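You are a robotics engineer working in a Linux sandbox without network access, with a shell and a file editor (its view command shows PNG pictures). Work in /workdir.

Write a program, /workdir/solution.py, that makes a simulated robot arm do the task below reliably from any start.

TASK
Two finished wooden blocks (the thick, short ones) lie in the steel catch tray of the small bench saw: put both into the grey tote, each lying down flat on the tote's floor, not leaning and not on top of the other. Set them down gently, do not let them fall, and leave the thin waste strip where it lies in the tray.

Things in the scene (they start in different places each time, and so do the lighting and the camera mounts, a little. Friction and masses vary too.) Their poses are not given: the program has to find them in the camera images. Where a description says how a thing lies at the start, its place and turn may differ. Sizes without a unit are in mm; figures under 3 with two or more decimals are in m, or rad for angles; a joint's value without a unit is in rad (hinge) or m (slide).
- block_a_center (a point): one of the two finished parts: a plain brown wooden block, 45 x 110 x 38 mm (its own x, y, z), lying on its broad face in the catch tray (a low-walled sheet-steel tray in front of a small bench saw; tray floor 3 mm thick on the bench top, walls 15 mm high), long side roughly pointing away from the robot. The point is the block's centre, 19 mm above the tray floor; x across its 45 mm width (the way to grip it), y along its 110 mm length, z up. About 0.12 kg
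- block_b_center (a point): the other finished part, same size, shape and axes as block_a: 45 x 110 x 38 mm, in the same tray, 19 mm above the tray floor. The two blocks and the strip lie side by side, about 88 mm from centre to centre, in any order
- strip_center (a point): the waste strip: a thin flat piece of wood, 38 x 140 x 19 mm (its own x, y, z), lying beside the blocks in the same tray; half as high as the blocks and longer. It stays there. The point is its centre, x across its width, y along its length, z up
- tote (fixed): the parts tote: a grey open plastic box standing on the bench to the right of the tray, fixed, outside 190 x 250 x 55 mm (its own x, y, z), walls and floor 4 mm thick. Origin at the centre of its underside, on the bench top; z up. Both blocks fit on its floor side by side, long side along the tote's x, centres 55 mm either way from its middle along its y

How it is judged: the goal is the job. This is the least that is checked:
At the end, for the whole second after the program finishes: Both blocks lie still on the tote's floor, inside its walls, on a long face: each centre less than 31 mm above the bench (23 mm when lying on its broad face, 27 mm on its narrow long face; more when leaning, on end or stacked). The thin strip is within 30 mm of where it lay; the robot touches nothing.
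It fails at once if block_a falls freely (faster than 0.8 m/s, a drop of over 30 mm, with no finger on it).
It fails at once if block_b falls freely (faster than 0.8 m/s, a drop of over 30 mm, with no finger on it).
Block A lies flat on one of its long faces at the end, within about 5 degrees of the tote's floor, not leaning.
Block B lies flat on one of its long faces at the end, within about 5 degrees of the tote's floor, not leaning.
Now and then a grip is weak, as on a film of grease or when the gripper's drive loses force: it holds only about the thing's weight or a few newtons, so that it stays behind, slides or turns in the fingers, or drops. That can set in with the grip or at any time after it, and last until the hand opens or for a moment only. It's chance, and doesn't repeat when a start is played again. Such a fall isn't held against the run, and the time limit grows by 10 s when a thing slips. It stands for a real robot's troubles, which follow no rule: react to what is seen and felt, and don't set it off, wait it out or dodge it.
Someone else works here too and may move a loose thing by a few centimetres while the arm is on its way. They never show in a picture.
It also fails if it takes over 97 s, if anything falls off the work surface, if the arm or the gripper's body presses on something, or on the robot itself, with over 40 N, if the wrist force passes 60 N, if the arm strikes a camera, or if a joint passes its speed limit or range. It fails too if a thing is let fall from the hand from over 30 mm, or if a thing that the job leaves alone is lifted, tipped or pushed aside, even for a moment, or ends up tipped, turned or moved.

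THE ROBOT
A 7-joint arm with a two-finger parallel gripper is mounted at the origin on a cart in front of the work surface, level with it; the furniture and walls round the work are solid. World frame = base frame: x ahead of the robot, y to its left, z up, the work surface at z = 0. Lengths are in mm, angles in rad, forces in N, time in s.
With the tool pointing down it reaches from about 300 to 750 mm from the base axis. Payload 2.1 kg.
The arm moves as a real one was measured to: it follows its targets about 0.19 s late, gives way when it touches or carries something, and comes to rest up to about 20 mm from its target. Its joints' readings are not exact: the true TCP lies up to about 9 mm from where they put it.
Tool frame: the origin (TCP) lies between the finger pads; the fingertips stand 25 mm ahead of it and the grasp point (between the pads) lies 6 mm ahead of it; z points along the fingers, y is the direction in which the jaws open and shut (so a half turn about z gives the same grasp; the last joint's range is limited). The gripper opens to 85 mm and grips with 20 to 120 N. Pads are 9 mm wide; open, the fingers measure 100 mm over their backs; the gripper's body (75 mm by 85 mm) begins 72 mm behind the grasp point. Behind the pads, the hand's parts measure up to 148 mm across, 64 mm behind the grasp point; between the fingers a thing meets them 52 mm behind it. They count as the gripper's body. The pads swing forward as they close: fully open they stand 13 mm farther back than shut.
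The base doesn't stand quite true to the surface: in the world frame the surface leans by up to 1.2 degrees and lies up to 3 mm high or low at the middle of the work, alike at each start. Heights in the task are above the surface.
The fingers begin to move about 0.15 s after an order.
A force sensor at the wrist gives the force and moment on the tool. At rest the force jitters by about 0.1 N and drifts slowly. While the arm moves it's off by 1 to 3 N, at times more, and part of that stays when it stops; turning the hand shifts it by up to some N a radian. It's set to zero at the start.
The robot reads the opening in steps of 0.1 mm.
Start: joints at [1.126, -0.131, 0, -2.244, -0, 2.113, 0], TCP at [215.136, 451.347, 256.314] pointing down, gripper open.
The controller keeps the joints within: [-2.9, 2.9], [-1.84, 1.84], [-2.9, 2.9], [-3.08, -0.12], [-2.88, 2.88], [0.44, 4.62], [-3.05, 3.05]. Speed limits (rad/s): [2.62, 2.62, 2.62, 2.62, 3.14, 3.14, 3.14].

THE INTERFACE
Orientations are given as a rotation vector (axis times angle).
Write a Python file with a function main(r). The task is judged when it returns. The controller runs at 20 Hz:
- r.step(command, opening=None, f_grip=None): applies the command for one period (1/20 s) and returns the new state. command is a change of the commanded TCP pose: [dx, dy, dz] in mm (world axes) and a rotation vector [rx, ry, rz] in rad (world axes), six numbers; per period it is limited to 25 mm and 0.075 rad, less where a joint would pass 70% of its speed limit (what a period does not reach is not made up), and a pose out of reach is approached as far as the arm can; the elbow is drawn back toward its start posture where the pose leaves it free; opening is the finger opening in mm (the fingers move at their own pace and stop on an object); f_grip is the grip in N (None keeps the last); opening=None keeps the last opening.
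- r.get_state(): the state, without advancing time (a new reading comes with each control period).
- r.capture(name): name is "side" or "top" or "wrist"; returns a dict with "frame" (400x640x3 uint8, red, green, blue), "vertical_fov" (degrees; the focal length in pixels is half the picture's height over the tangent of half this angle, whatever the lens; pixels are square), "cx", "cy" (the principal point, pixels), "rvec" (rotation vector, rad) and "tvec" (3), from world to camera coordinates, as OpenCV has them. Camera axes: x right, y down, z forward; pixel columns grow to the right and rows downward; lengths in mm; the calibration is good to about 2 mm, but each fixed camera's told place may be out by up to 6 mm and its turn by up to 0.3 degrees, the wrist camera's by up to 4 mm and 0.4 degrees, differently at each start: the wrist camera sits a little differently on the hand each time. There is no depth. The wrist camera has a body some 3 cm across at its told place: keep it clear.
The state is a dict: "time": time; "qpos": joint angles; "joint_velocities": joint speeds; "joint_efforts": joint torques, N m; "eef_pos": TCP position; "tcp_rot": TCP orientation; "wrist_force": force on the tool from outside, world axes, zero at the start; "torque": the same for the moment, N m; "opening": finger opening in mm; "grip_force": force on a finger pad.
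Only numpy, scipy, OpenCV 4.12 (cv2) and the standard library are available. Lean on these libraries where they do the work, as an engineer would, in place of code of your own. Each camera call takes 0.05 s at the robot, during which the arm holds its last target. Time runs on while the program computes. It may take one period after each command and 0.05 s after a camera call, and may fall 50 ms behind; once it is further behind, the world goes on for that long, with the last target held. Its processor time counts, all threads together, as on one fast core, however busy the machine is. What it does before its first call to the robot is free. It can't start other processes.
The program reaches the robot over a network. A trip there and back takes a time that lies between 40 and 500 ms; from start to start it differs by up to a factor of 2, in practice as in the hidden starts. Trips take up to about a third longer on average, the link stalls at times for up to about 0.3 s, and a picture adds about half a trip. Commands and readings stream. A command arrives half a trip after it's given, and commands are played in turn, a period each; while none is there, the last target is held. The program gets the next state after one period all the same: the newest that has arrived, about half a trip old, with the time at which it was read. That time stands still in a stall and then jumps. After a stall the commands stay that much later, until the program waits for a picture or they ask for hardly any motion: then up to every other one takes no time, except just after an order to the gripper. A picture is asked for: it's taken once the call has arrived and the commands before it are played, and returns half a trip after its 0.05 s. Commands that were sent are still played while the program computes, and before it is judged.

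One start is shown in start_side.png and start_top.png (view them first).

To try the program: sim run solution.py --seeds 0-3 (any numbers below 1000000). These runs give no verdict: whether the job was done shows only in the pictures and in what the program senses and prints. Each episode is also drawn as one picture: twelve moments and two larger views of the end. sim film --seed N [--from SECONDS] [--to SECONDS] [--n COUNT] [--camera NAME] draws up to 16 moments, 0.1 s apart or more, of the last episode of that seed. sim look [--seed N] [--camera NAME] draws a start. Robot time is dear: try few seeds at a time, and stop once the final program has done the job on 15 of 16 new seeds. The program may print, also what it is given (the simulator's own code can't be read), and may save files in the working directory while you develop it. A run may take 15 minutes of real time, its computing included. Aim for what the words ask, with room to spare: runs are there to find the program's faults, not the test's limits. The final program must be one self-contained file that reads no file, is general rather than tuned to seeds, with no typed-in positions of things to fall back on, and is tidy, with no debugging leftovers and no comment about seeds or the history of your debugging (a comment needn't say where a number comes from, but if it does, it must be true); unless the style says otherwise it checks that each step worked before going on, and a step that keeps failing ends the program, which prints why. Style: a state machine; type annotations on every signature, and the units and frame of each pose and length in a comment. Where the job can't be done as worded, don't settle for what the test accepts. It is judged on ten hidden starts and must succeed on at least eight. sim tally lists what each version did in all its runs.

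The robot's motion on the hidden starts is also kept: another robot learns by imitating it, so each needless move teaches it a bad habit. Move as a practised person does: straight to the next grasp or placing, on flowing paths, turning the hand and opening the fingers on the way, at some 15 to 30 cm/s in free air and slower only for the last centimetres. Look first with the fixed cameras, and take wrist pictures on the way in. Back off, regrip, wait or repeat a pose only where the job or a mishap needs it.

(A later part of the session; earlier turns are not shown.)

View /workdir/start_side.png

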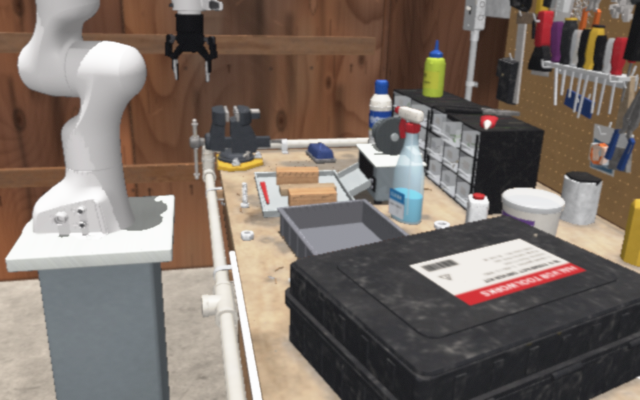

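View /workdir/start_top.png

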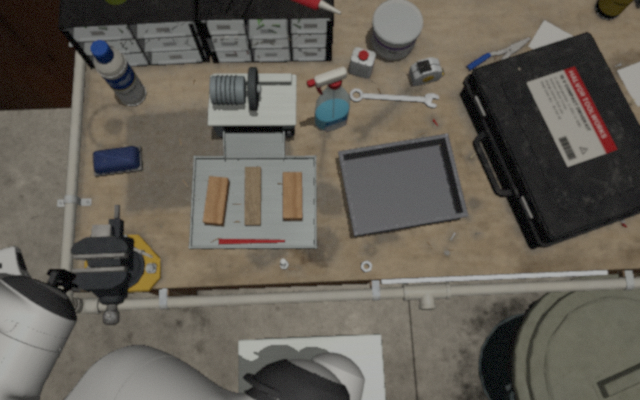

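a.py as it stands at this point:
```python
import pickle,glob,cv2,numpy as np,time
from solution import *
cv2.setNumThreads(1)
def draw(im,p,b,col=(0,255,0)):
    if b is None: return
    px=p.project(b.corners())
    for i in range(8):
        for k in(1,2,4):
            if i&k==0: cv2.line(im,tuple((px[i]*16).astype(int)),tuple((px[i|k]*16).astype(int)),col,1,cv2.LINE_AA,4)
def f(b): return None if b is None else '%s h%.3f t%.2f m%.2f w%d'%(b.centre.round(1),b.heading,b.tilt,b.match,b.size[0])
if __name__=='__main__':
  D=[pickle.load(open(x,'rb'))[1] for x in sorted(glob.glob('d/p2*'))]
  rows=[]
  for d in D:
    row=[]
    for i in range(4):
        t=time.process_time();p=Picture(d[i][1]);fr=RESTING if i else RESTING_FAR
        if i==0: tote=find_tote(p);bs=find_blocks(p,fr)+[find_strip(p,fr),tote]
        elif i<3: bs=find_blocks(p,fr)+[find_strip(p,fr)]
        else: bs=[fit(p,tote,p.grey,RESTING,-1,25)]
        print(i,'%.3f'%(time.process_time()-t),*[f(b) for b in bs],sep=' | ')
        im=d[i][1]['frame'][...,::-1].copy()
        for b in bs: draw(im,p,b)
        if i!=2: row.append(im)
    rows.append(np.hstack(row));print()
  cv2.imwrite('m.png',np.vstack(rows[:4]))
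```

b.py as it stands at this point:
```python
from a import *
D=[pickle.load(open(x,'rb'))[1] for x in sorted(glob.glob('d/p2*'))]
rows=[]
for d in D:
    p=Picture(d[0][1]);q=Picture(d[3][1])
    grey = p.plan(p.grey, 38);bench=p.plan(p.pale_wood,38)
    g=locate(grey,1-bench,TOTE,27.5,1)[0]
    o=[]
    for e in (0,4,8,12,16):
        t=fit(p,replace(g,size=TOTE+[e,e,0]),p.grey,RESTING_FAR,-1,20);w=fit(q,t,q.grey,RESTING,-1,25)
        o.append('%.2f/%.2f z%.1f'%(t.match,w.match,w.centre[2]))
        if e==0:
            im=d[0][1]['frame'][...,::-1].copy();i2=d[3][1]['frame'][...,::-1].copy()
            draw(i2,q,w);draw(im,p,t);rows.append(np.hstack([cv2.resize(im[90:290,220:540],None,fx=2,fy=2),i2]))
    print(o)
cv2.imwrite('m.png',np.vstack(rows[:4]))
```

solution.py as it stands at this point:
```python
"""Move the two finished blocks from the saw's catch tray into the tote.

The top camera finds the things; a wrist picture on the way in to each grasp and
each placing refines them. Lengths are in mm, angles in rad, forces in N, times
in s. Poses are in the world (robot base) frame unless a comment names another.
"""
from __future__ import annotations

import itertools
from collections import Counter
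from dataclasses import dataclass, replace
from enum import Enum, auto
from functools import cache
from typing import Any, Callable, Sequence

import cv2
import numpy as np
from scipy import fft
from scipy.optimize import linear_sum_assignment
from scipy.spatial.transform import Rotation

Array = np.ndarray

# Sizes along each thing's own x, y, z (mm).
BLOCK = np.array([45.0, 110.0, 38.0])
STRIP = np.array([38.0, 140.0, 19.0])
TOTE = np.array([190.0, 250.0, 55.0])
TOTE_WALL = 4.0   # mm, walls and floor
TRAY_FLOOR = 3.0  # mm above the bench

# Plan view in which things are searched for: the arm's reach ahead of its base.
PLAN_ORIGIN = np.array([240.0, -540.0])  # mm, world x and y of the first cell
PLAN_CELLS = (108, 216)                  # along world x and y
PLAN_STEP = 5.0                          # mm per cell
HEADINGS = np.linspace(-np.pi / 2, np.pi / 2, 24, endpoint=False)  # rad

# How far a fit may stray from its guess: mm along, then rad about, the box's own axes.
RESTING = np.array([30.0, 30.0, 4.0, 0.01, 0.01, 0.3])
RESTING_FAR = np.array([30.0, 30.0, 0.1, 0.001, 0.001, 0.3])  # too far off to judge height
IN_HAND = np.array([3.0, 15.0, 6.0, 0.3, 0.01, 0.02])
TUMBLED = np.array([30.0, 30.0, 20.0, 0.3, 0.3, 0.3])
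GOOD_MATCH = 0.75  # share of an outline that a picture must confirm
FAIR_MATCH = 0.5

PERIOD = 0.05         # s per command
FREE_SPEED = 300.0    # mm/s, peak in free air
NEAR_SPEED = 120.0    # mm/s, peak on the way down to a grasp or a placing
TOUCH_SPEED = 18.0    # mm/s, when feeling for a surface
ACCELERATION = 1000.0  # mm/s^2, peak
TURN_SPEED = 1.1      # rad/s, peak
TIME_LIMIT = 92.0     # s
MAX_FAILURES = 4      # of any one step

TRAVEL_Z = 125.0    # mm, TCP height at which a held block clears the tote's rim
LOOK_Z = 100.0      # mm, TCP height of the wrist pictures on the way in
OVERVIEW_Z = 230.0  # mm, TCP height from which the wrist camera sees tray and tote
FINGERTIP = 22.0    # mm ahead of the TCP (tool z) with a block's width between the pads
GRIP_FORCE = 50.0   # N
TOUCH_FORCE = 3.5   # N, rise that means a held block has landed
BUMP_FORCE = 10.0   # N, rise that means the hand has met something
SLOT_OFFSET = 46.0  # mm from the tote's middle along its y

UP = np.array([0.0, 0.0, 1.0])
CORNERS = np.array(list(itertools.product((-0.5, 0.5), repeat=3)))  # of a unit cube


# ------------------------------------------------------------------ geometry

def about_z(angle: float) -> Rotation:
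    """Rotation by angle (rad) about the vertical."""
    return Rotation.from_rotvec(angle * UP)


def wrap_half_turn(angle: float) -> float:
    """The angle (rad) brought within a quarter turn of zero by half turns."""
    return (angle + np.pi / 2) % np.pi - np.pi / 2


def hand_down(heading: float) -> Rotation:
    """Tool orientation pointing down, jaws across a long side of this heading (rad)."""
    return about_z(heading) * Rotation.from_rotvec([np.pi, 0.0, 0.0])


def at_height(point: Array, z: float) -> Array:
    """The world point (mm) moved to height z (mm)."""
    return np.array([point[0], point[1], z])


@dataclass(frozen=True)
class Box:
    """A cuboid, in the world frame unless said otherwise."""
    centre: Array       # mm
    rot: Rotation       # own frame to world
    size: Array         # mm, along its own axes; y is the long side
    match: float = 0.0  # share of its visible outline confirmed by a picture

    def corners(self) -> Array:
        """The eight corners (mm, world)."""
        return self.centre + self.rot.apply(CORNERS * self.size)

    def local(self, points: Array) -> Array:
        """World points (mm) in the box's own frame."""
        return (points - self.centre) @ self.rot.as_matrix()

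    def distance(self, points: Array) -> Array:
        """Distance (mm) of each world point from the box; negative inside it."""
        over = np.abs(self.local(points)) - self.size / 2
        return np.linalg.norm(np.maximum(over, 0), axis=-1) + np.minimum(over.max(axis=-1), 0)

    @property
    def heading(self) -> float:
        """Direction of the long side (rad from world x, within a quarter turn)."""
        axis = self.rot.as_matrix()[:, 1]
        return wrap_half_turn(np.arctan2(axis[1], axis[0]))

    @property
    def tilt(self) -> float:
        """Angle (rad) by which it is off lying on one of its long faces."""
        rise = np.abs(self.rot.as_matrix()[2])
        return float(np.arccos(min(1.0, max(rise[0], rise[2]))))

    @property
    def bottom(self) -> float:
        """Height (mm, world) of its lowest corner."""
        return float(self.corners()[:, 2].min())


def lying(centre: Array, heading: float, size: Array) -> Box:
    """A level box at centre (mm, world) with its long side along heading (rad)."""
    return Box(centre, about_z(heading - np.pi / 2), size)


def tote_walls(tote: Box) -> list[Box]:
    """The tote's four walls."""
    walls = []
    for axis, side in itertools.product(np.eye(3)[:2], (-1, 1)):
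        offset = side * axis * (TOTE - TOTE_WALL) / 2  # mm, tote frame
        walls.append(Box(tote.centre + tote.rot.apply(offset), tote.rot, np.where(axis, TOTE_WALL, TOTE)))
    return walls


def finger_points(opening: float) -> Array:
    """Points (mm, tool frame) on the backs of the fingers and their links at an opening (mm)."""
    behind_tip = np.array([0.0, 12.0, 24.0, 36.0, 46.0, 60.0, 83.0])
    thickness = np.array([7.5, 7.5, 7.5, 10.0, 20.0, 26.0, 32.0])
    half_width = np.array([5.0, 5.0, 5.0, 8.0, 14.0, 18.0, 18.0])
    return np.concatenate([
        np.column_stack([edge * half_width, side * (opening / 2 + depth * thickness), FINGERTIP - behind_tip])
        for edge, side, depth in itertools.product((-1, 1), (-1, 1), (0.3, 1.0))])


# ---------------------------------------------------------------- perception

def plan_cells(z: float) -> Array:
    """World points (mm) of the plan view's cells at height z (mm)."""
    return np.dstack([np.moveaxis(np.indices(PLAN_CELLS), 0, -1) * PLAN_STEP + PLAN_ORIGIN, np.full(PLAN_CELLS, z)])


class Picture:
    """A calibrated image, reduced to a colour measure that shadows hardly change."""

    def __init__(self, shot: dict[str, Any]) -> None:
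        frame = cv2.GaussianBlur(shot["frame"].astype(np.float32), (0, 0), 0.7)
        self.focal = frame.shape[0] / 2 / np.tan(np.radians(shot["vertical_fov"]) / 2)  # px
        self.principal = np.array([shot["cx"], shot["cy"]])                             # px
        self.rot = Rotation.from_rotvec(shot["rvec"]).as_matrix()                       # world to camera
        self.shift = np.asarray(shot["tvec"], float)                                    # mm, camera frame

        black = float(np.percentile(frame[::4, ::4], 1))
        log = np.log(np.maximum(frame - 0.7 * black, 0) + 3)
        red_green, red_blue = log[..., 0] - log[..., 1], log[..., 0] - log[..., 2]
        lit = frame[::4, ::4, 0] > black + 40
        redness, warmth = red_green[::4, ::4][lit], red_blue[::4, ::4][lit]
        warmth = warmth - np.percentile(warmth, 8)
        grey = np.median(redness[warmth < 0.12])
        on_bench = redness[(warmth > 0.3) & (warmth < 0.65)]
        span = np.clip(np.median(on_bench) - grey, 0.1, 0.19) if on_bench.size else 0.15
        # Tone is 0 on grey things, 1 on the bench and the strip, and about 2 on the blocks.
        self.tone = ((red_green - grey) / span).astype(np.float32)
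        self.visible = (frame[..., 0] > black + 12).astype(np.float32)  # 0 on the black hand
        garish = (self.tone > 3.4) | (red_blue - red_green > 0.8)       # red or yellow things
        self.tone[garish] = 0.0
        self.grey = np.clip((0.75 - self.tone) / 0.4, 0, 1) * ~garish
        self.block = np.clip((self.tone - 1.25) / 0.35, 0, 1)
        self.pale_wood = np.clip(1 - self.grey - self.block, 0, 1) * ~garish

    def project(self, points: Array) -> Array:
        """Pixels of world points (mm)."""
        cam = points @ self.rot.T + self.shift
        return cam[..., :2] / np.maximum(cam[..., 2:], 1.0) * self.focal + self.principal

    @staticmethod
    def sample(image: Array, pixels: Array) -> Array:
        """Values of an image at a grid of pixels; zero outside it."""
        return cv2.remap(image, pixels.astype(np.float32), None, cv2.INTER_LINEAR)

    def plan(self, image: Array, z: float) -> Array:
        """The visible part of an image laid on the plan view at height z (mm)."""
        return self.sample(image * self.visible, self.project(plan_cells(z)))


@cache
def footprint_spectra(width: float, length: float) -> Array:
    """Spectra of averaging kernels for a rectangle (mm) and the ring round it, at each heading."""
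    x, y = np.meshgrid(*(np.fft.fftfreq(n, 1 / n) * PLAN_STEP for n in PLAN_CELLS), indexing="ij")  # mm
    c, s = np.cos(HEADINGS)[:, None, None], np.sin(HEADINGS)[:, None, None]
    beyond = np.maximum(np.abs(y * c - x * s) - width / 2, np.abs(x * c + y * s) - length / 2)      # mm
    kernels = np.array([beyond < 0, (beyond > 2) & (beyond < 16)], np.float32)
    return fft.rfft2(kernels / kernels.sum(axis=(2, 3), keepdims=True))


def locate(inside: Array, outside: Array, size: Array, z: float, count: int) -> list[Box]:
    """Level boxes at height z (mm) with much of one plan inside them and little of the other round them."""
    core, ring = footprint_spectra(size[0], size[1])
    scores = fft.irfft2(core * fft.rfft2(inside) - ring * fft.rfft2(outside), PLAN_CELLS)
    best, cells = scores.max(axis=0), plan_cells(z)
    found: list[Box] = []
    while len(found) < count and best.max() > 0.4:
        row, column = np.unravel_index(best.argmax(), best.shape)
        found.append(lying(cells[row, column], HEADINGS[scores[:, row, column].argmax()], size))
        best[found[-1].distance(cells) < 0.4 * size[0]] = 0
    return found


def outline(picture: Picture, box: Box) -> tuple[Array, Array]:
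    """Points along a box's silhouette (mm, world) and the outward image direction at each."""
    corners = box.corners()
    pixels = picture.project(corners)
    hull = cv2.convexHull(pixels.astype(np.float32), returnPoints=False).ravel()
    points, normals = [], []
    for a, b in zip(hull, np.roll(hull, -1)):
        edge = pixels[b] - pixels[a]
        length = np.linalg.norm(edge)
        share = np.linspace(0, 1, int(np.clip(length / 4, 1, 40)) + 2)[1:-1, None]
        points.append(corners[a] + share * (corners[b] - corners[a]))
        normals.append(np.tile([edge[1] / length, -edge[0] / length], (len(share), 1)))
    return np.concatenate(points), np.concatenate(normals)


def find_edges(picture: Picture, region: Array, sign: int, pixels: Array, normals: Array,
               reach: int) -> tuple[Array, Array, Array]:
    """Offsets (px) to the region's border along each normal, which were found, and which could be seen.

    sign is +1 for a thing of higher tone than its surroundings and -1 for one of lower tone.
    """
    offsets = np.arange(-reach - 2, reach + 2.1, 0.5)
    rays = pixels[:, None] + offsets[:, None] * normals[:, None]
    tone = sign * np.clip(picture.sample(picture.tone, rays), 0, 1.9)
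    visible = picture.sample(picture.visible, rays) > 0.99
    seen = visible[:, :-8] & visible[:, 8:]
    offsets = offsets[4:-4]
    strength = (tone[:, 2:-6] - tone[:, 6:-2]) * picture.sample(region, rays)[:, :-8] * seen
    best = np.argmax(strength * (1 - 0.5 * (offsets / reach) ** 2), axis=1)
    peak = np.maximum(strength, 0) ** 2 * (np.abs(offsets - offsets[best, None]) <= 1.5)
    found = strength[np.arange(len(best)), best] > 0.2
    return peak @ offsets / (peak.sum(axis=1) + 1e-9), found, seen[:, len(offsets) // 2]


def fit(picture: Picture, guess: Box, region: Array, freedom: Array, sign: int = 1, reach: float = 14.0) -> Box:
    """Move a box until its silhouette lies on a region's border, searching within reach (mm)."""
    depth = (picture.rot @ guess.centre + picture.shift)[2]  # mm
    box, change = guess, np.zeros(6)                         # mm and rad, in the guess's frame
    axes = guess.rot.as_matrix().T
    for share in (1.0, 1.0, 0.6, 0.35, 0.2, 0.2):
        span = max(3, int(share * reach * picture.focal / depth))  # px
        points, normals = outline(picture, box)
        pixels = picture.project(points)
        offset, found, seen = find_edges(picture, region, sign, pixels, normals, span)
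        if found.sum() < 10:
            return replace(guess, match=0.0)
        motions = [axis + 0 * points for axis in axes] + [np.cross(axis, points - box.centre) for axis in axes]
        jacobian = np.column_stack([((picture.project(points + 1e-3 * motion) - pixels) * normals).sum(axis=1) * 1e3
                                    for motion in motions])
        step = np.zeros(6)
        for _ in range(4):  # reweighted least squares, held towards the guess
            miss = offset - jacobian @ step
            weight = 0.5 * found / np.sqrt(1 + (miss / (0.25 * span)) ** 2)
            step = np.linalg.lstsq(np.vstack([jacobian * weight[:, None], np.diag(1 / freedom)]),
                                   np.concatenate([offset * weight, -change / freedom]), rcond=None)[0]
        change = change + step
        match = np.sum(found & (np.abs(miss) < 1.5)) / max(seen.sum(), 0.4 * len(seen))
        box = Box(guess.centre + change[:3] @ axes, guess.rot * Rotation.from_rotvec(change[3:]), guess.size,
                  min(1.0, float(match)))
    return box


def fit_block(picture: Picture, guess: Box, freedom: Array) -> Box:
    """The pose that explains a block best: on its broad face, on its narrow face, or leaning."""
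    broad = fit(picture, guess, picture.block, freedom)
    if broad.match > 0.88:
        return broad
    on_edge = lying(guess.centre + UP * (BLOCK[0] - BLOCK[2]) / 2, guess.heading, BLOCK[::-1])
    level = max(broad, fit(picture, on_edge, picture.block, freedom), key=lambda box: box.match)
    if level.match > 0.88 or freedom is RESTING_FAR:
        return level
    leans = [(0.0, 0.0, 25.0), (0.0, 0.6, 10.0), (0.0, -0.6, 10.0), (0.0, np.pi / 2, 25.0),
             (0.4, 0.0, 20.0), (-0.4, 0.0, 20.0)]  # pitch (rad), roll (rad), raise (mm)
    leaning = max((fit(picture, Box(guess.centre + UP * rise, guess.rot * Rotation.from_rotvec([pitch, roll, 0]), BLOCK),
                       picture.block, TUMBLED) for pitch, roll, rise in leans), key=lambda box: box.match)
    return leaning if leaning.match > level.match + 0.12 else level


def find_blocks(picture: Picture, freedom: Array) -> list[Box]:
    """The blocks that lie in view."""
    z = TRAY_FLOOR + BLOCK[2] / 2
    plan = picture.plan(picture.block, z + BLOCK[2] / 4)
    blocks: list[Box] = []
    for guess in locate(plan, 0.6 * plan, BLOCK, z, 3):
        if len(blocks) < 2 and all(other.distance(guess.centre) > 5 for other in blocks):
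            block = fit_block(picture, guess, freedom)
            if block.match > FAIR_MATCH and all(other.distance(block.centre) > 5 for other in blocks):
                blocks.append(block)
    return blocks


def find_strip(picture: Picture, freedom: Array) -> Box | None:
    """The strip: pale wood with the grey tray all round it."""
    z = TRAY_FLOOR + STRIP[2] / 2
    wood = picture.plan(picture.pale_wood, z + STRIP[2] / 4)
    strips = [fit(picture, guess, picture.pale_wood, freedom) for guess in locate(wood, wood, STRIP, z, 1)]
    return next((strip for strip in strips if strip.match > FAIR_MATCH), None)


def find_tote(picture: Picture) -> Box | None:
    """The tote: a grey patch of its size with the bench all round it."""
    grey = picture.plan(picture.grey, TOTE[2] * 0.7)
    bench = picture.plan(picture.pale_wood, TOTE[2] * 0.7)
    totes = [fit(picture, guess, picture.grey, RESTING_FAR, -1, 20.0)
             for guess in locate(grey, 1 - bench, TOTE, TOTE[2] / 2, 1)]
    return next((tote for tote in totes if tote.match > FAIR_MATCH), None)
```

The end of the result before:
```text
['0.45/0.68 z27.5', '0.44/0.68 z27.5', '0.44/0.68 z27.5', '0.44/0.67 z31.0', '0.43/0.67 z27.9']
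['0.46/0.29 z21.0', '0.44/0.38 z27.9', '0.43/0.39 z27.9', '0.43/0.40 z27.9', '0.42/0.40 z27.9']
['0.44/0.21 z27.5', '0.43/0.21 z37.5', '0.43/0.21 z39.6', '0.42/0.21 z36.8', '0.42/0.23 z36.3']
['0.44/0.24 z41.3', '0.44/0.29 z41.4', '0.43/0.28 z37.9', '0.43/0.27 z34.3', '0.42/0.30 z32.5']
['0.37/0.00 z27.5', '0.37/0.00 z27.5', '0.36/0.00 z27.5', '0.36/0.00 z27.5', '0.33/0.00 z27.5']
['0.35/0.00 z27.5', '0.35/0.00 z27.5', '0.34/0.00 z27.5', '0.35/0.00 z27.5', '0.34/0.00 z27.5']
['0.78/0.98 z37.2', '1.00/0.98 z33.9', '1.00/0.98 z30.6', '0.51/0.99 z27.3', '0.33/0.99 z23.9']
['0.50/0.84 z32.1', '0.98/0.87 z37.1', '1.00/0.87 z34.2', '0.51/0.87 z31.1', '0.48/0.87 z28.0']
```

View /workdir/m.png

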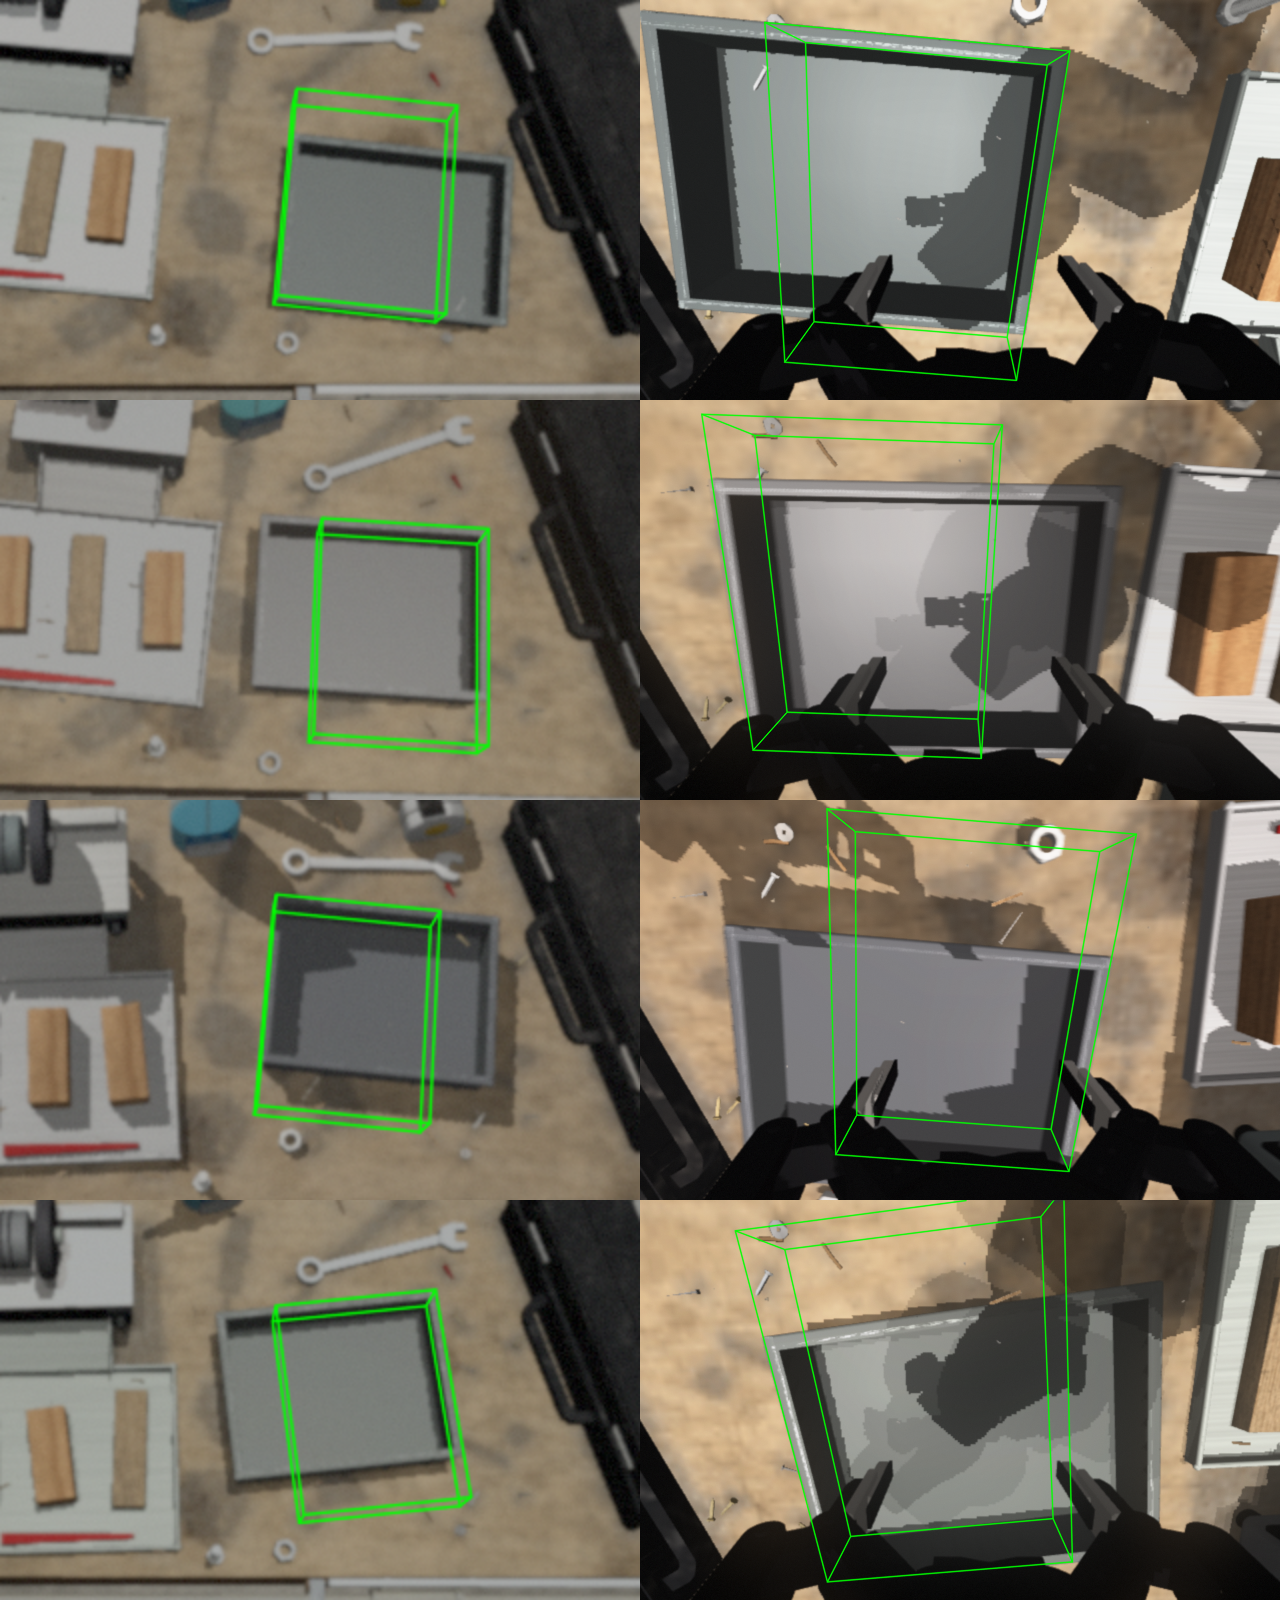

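```bash
cd /workdir; cat > c.py <<'E'
from a import *
d=pickle.load(open(sorted(glob.glob('d/p2*'))[1],'rb'))[1]
p=Picture(d[0][1]);grey = p.plan(p.grey, 38);bench=p.plan(p.pale_wood,38)
core,ring=footprint_spectra(190.,250.)
a=fft.irfft2(core*fft.rfft2(grey),PLAN_CELLS);b=fft.irfft2(ring*fft.rfft2(1-bench),PLAN_CELLS)
for k in range(24):
    i=np.unravel_index((a-b)[k].argmax(),PLAN_CELLS);print(k,plan_cells(0)[i],a[k][i].round(2),b[k][i].round(2))
cv2.imwrite('m.png',cv2.resize(np.vstack([grey,bench])*255,None,fx=3,fy=3))
E
python3 c.py
```

View /workdir/m.png

```text
0 [ 475. -215.    0.] 0.97 0.38
1 [ 470. -205.    0.] 0.95 0.42
2 [ 470. -215.    0.] 0.92 0.41
3 [ 475. -215.    0.] 0.9 0.4
4 [ 475. -220.    0.] 0.87 0.4
5 [ 475. -215.    0.] 0.86 0.4
6 [ 475. -210.    0.] 0.86 0.41
7 [ 465. -210.    0.] 0.85 0.4
8 [ 465. -210.    0.] 0.84 0.4
9 [ 465. -250.    0.] 0.79 0.31
10 [ 460. -260.    0.] 0.76 0.23
11 [ 465. -170.    0.] 0.81 0.23
12 [ 465. -250.    0.] 0.83 0.22
13 [ 470. -170.    0.] 0.8 0.24
14 [ 485. -260.    0.] 0.76 0.26
15 [ 480. -250.    0.] 0.79 0.33
16 [ 470. -220.    0.] 0.85 0.39
17 [700. 110.   0.] 0.8 0.35
18 [295. 425.   0.] 0.6 0.15
19 [ 465. -225.    0.] 0.86 0.41
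20 [ 455. -205.    0.] 0.87 0.42
21 [ 470. -210.    0.] 0.92 0.41
22 [ 470. -205.    0.] 0.95 0.41
23 [ 465. -205.    0.] 0.97 0.42
[ WARN:0@1.201] global loadsave.cpp:1063 imwrite_ Unsupported depth image for selected encoder is fallbacked to CV_8U.
```

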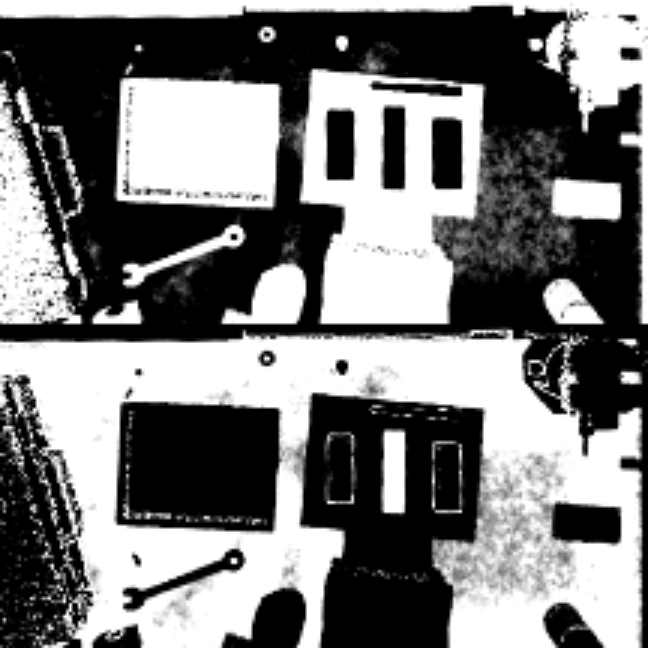

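```bash
cd /workdir; python3 - <<'E'
s=open('solution.py').read()
a=s.index('def find_tote(')
s=s[:a]+'''def find_tote(picture: Picture) -> Box | None:
    """The tote, as large as its rim: a grey patch with the bench all round it."""
    grey = picture.plan(picture.grey, TOTE[2] * 0.7)
    bench = picture.plan(picture.pale_wood, TOTE[2] * 0.7)
    seen_size = TOTE_RIM + [10.0, 10.0, 0.0]  # mm; a slanting view adds some of its walls
    totes = [fit(picture, replace(guess, size=TOTE_RIM), picture.grey, RESTING_FAR, -1, 20.0)
             for guess in locate(grey, 0.5 * (1 - bench), seen_size, TOTE[2] / 2, 3)]
    return max((tote for tote in totes if tote.match > FAIR_MATCH), key=lambda tote: tote.match, default=None)
'''
s=s.replace('TOTE_WALL = 4.0 ','TOTE_RIM = TOTE + [10.0, 10.0, 0.0]  # with the lip round its top\nTOTE_WALL = 4.0 ')
open('solution.py','w').write(s)
E
sed -i 's/g=locate(grey.*/g=find_tote(p)/' b.py; OMP_NUM_THREADS=1 python3 b.py;OMP_NUM_THREADS=1 python3 a.py
```

View /workdir/m.png

```text
['0.68/0.90 z43.1', '0.79/0.93 z39.4', '1.00/0.99 z35.6', '0.72/0.98 z31.9', '0.49/0.99 z28.1']
['0.77/0.83 z41.0', '0.78/0.86 z37.9', '0.72/0.87 z34.4', '0.70/0.88 z30.9', '0.50/0.89 z27.5']
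['0.76/0.89 z37.8', '0.80/0.89 z34.5', '0.86/0.89 z31.1', '0.70/0.88 z27.8', '0.50/0.86 z24.4']
['0.50/0.87 z41.3', '0.78/0.87 z38.1', '1.00/0.92 z34.7', '0.72/0.92 z31.4', '0.51/0.92 z27.9']
['0.75/0.83 z27.6', '0.98/0.93 z27.6', '0.97/0.93 z27.5', '0.59/0.95 z27.5', '0.51/0.93 z27.4']
['0.78/0.82 z41.4', '1.00/0.96 z38.1', '1.00/0.99 z34.6', '0.68/0.99 z31.0', '0.50/0.98 z27.4']
['0.78/0.98 z37.2', '1.00/0.98 z33.9', '1.00/0.98 z30.6', '0.51/0.99 z27.2', '0.49/0.99 z23.9']
['0.50/0.84 z31.6', '0.98/0.87 z37.1', '1.00/0.87 z34.2', '0.51/0.87 z31.1', '0.48/0.87 z28.0']
0 | 0.326 | [516.1 248.2  25.5] h-0.085 t0.00 m0.87 w38 | [493.6  73.9  22. ] h-0.081 t0.00 m0.88 w45 | [492.9 158.4  12.5] h-0.117 t0.00 m0.92 w38 | [ 446.9 -258.6   27.5] h1.452 t0.00 m0.73 w200
1 | 0.251 | [499.8  68.2  24.3] h-0.090 t0.00 m1.00 w45 | [521.  250.   19.6] h-0.045 t0.00 m0.86 w45 | [498.  155.2  11.4] h-0.120 t0.00 m0.90 w38
2 | 0.109 | [499.1  68.   24.2] h-0.088 t0.00 m1.00 w45 | [519.7 248.5  22.2] h-0.051 t0.00 m0.91 w45 | [497.1 155.2  11. ] h-0.119 t0.00 m0.91 w38
3 | 0.039 | [ 448.7 -267.4   33.8] h1.472 t0.02 m0.97 w200

0 | 0.204 | [499.2 205.5  22. ] h0.037 t0.00 m0.88 w45 | [484.6  24.8  22. ] h0.006 t0.00 m0.88 w45 | [491.9 116.7  12.5] h-0.005 t0.00 m1.00 w38 | [ 479.5 -211.4   27.5] h1.524 t0.00 m0.72 w200
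1 | 0.362 | [493.5   8.5  30.1] h0.030 t0.53 m0.78 w45 | [508.  198.3  20.9] h0.053 t0.00 m0.78 w45 | [502.1 106.5  12.4] h0.001 t0.00 m0.90 w38
2 | 0.354 | [493.9   9.1  18.9] h0.001 t0.01 m0.77 w38 | [503.6 193.3  33.4] h0.040 t0.00 m0.78 w38 | [499.8 107.3  16.5] h0.006 t0.00 m1.00 w38
3 | 0.041 | [ 478.7 -226.1   32.7] h1.541 t0.02 m0.87 w200

0 | 0.171 | [425.7 149.5  22. ] h0.049 t0.00 m1.00 w45 | [429.6  62.7  22. ] h0.110 t0.00 m1.00 w45 | [427.4 239.8  12.5] h0.055 t0.00 m1.00 w38 | [ 504.  -230.3   27.5] h1.462 t0.00 m0.71 w200
1 | 0.107 | [443.9 150.3  20.1] h0.061 t0.01 m1.00 w45 | [448.3  62.5  22.1] h0.117 t0.01 m0.99 w45 | [444.5 243.3   8.7] h0.072 t0.00 m0.86 w38
2 | 0.110 | [442.6 150.6  20.9] h0.063 t0.01 m1.00 w45 | [447.5  63.   22.6] h0.122 t0.00 m0.98 w45 | [443.1 243.1  10.3] h0.073 t0.00 m0.90 w38
3 | 0.042 | [ 517.6 -232.6   29.5] h1.477 t0.01 m0.89 w200

0 | 0.170 | [401.3 237.4  22. ] h0.103 t0.00 m1.00 w45 | [405.7 148.6  22. ] h0.154 t0.00 m1.00 w45 | [416.6  57.3  12.5] h-0.003 t0.00 m1.00 w38 | [ 488.4 -183.9   27.5] h-1.466 t0.00 m1.00 w200
1 | 0.221 | [416.1 150.3  22.5] h0.166 t0.01 m0.97 w45 | [410.1 241.5  21.1] h0.108 t0.00 m0.83 w45 | [430.   58.5  15.1] h0.005 t0.00 m1.00 w38
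2 | 0.214 | [415.7 150.   22.4] h0.164 t0.01 m0.96 w45 | [410.  240.7  22. ] h0.116 t0.00 m0.74 w45 | [429.6  58.1  14.8] h0.007 t0.00 m1.00 w38
3 | 0.034 | [ 494.6 -185.1   33.1] h-1.447 t0.01 m0.92 w200

0 | 0.178 | [431.1 238.6  22. ] h0.082 t0.00 m0.94 w45 | [422.4 146.   22. ] h0.170 t0.00 m0.94 w45 | [436.3  56.1  12.5] h0.083 t0.00 m1.00 w38 | [ 402.5 -294.9   27.5] h1.410 t0.00 m0.69 w200
1 | 0.092 | [421.3 143.4  24. ] h0.162 t0.01 m1.00 w45 | [428.8 238.   22.6] h0.073 t0.01 m1.00 w45 | [438.5  53.6  14.3] h0.081 t0.00 m1.00 w38
2 | 0.146 | [421.3 143.2  23.8] h0.164 t0.01 m1.00 w45 | [428.6 237.8  22.7] h0.070 t0.00 m1.00 w45 | [438.4  53.4  14.6] h0.082 t0.00 m0.99 w38
3 | 0.078 | [ 404.  -298.1   27.5] h1.442 t0.00 m0.93 w200

0 | 0.300 | [450.8 216.5  22. ] h0.070 t0.00 m0.94 w45 | [452.1  43.7  22. ] h-0.076 t0.00 m1.00 w45 | [440.  134.2  12.5] h-0.026 t0.00 m1.00 w38 | [ 446.5 -187.4   27.5] h-1.539 t0.00 m0.72 w200
1 | 0.242 | [463.6  37.9  24.1] h-0.080 t0.00 m0.95 w45 | [459.4 208.8  34.2] h0.074 t0.01 m0.84 w38 | [450.6 129.4  15.7] h-0.012 t0.00 m0.99 w38
2 | 0.100 | [462.4  38.   24.3] h-0.078 t0.00 m0.93 w45 | [458.8 213.2  24.6] h0.076 t0.00 m0.95 w45 | [450.3 129.3  15.5] h-0.011 t0.00 m1.00 w38
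3 | 0.041 | [ 450.7 -196.2   32.8] h-1.522 t0.02 m0.99 w200

0 | 0.214 | [448.2 215.6  22. ] h0.066 t0.00 m1.00 w45 | [437.8  38.5  22. ] h-0.089 t0.00 m1.00 w45 | [446.1 126.1  12.5] h0.021 t0.00 m1.00 w38 | [ 399.4 -244.6   27.5] h-1.479 t0.00 m0.70 w200
1 | 0.102 | [447.5  30.   21.4] h-0.073 t0.01 m0.99 w45 | [454.6 209.2  20.3] h0.088 t0.01 m1.00 w45 | [454.9 118.6  12.9] h0.040 t0.00 m1.00 w38
2 | 0.111 | [447.1  29.5  21.2] h-0.072 t0.01 m0.99 w45 | [453.6 208.4  20.9] h0.087 t0.01 m1.00 w45 | [454.5 118.1  12.8] h0.040 t0.00 m1.00 w38
3 | 0.043 | [ 404.9 -257.3   28.9] h-1.446 t0.01 m0.98 w200

0 | 0.211 | [478.1  94.8  22. ] h-0.222 t0.00 m1.00 w45 | [494.5 180.   22. ] h-0.321 t0.00 m1.00 w45 | [453.    9.2  12.5] h-0.256 t0.00 m1.00 w38 | [ 403.8 -279.9   27.5] h-1.507 t0.00 m0.83 w200
1 | 0.144 | [489.6  85.7  23.5] h-0.211 t0.00 m1.00 w45 | [504.8 172.9  23.7] h-0.308 t0.00 m0.96 w45 | [465.6  -0.9  14. ] h-0.250 t0.00 m1.00 w38
2 | 0.119 | [489.2  85.4  23.1] h-0.208 t0.00 m1.00 w45 | [504.1 172.4  24. ] h-0.305 t0.00 m0.94 w45 | [464.8  -1.2  13.7] h-0.250 t0.00 m0.98 w38
3 | 0.045 | [ 408.8 -291.7   32.7] h-1.484 t0.00 m0.87 w200
```

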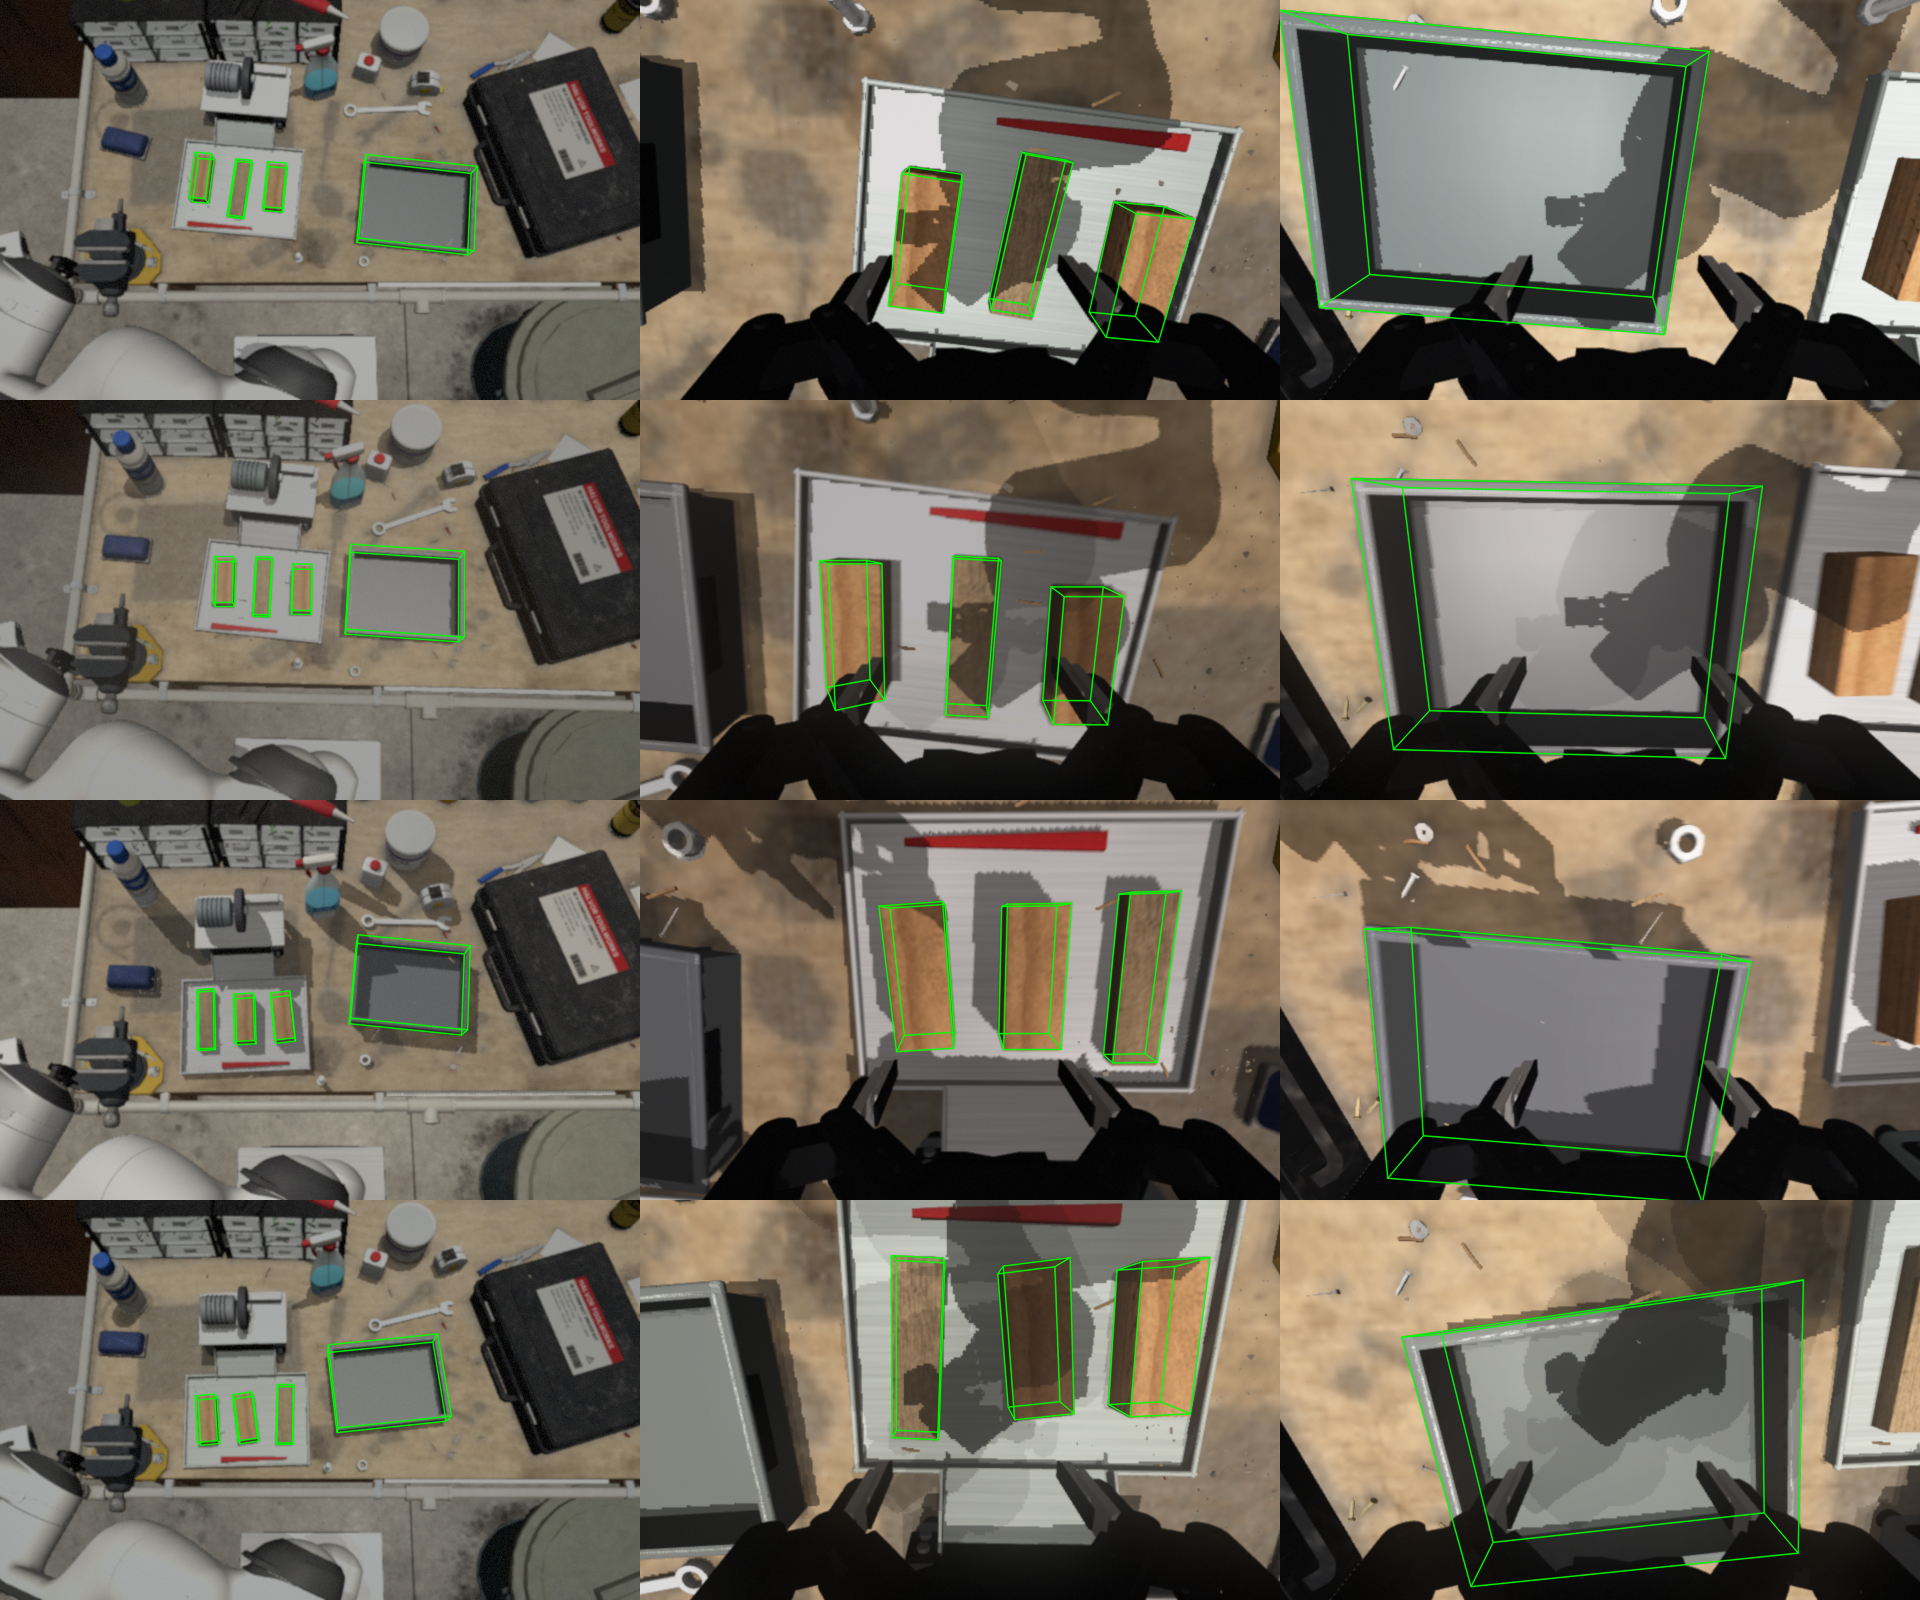

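```bash
cd /workdir; cat > c.py <<'E'
from a import *
R=Rotation
rows=[]
for x in sorted(glob.glob('d/p2*')):
    d=pickle.load(open(x,'rb'))[1];o=[]
    for n,c,s in d[1:]:
        C=-R.from_rotvec(c['rvec']).inv().apply(c['tvec']);Q=R.from_rotvec(s['tcp_rot'])
        o.append(Q.inv().apply(C-s['eef_pos']).round(1))
    print(*o)
    n,c,s=d[2];p=Picture(c);Q=R.from_rotvec(s['tcp_rot']);im=cv2.resize(c['frame'][...,::-1],None,fx=2,fy=2)
    im=(255*(im/255.)**.55).astype(np.uint8)
    pts=finger_points(85)-[0,0,10]
    for q in p.project(s['eef_pos']+Q.apply(pts)): cv2.circle(im,tuple((2*q).astype(int)),2,(0,255,0),-1)
    rows.append(im[440:,200:1150])
cv2.imwrite('m.png',np.vstack([np.hstack(rows[i:i+2]) for i in(0,2,4,6)]))
E
python3 c.py
```

View /workdir/m.png

```text
[ -82.     3.1 -150.7] [ -72.9   10.  -145.9] [ -73.5   -4.9 -147.9]
[ -81.2    3.1 -150.4] [ -72.9   10.  -145.9] [ -73.3   -5.1 -147.9]
[ -79.6    4.  -149.6] [ -73.    10.  -145.9] [ -73.2   -4.4 -147.6]
[ -81.4    3.  -150.5] [ -72.9   10.  -146. ] [ -73.6   -4.9 -148. ]
[ -81.4    3.  -150.5] [ -72.9   10.  -145.9] [ -74.     1.4 -147.7]
[ -81.4    3.  -150.5] [ -72.9   10.  -145.9] [ -73.    -4.1 -147.5]
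[ -81.2    3.1 -150.4] [ -72.9   10.  -145.9] [ -73.2    2.9 -146.5]
[ -81.3    3.  -150.4] [ -72.9   10.  -145.9] [ -73.2   -6.1 -147.9]
```

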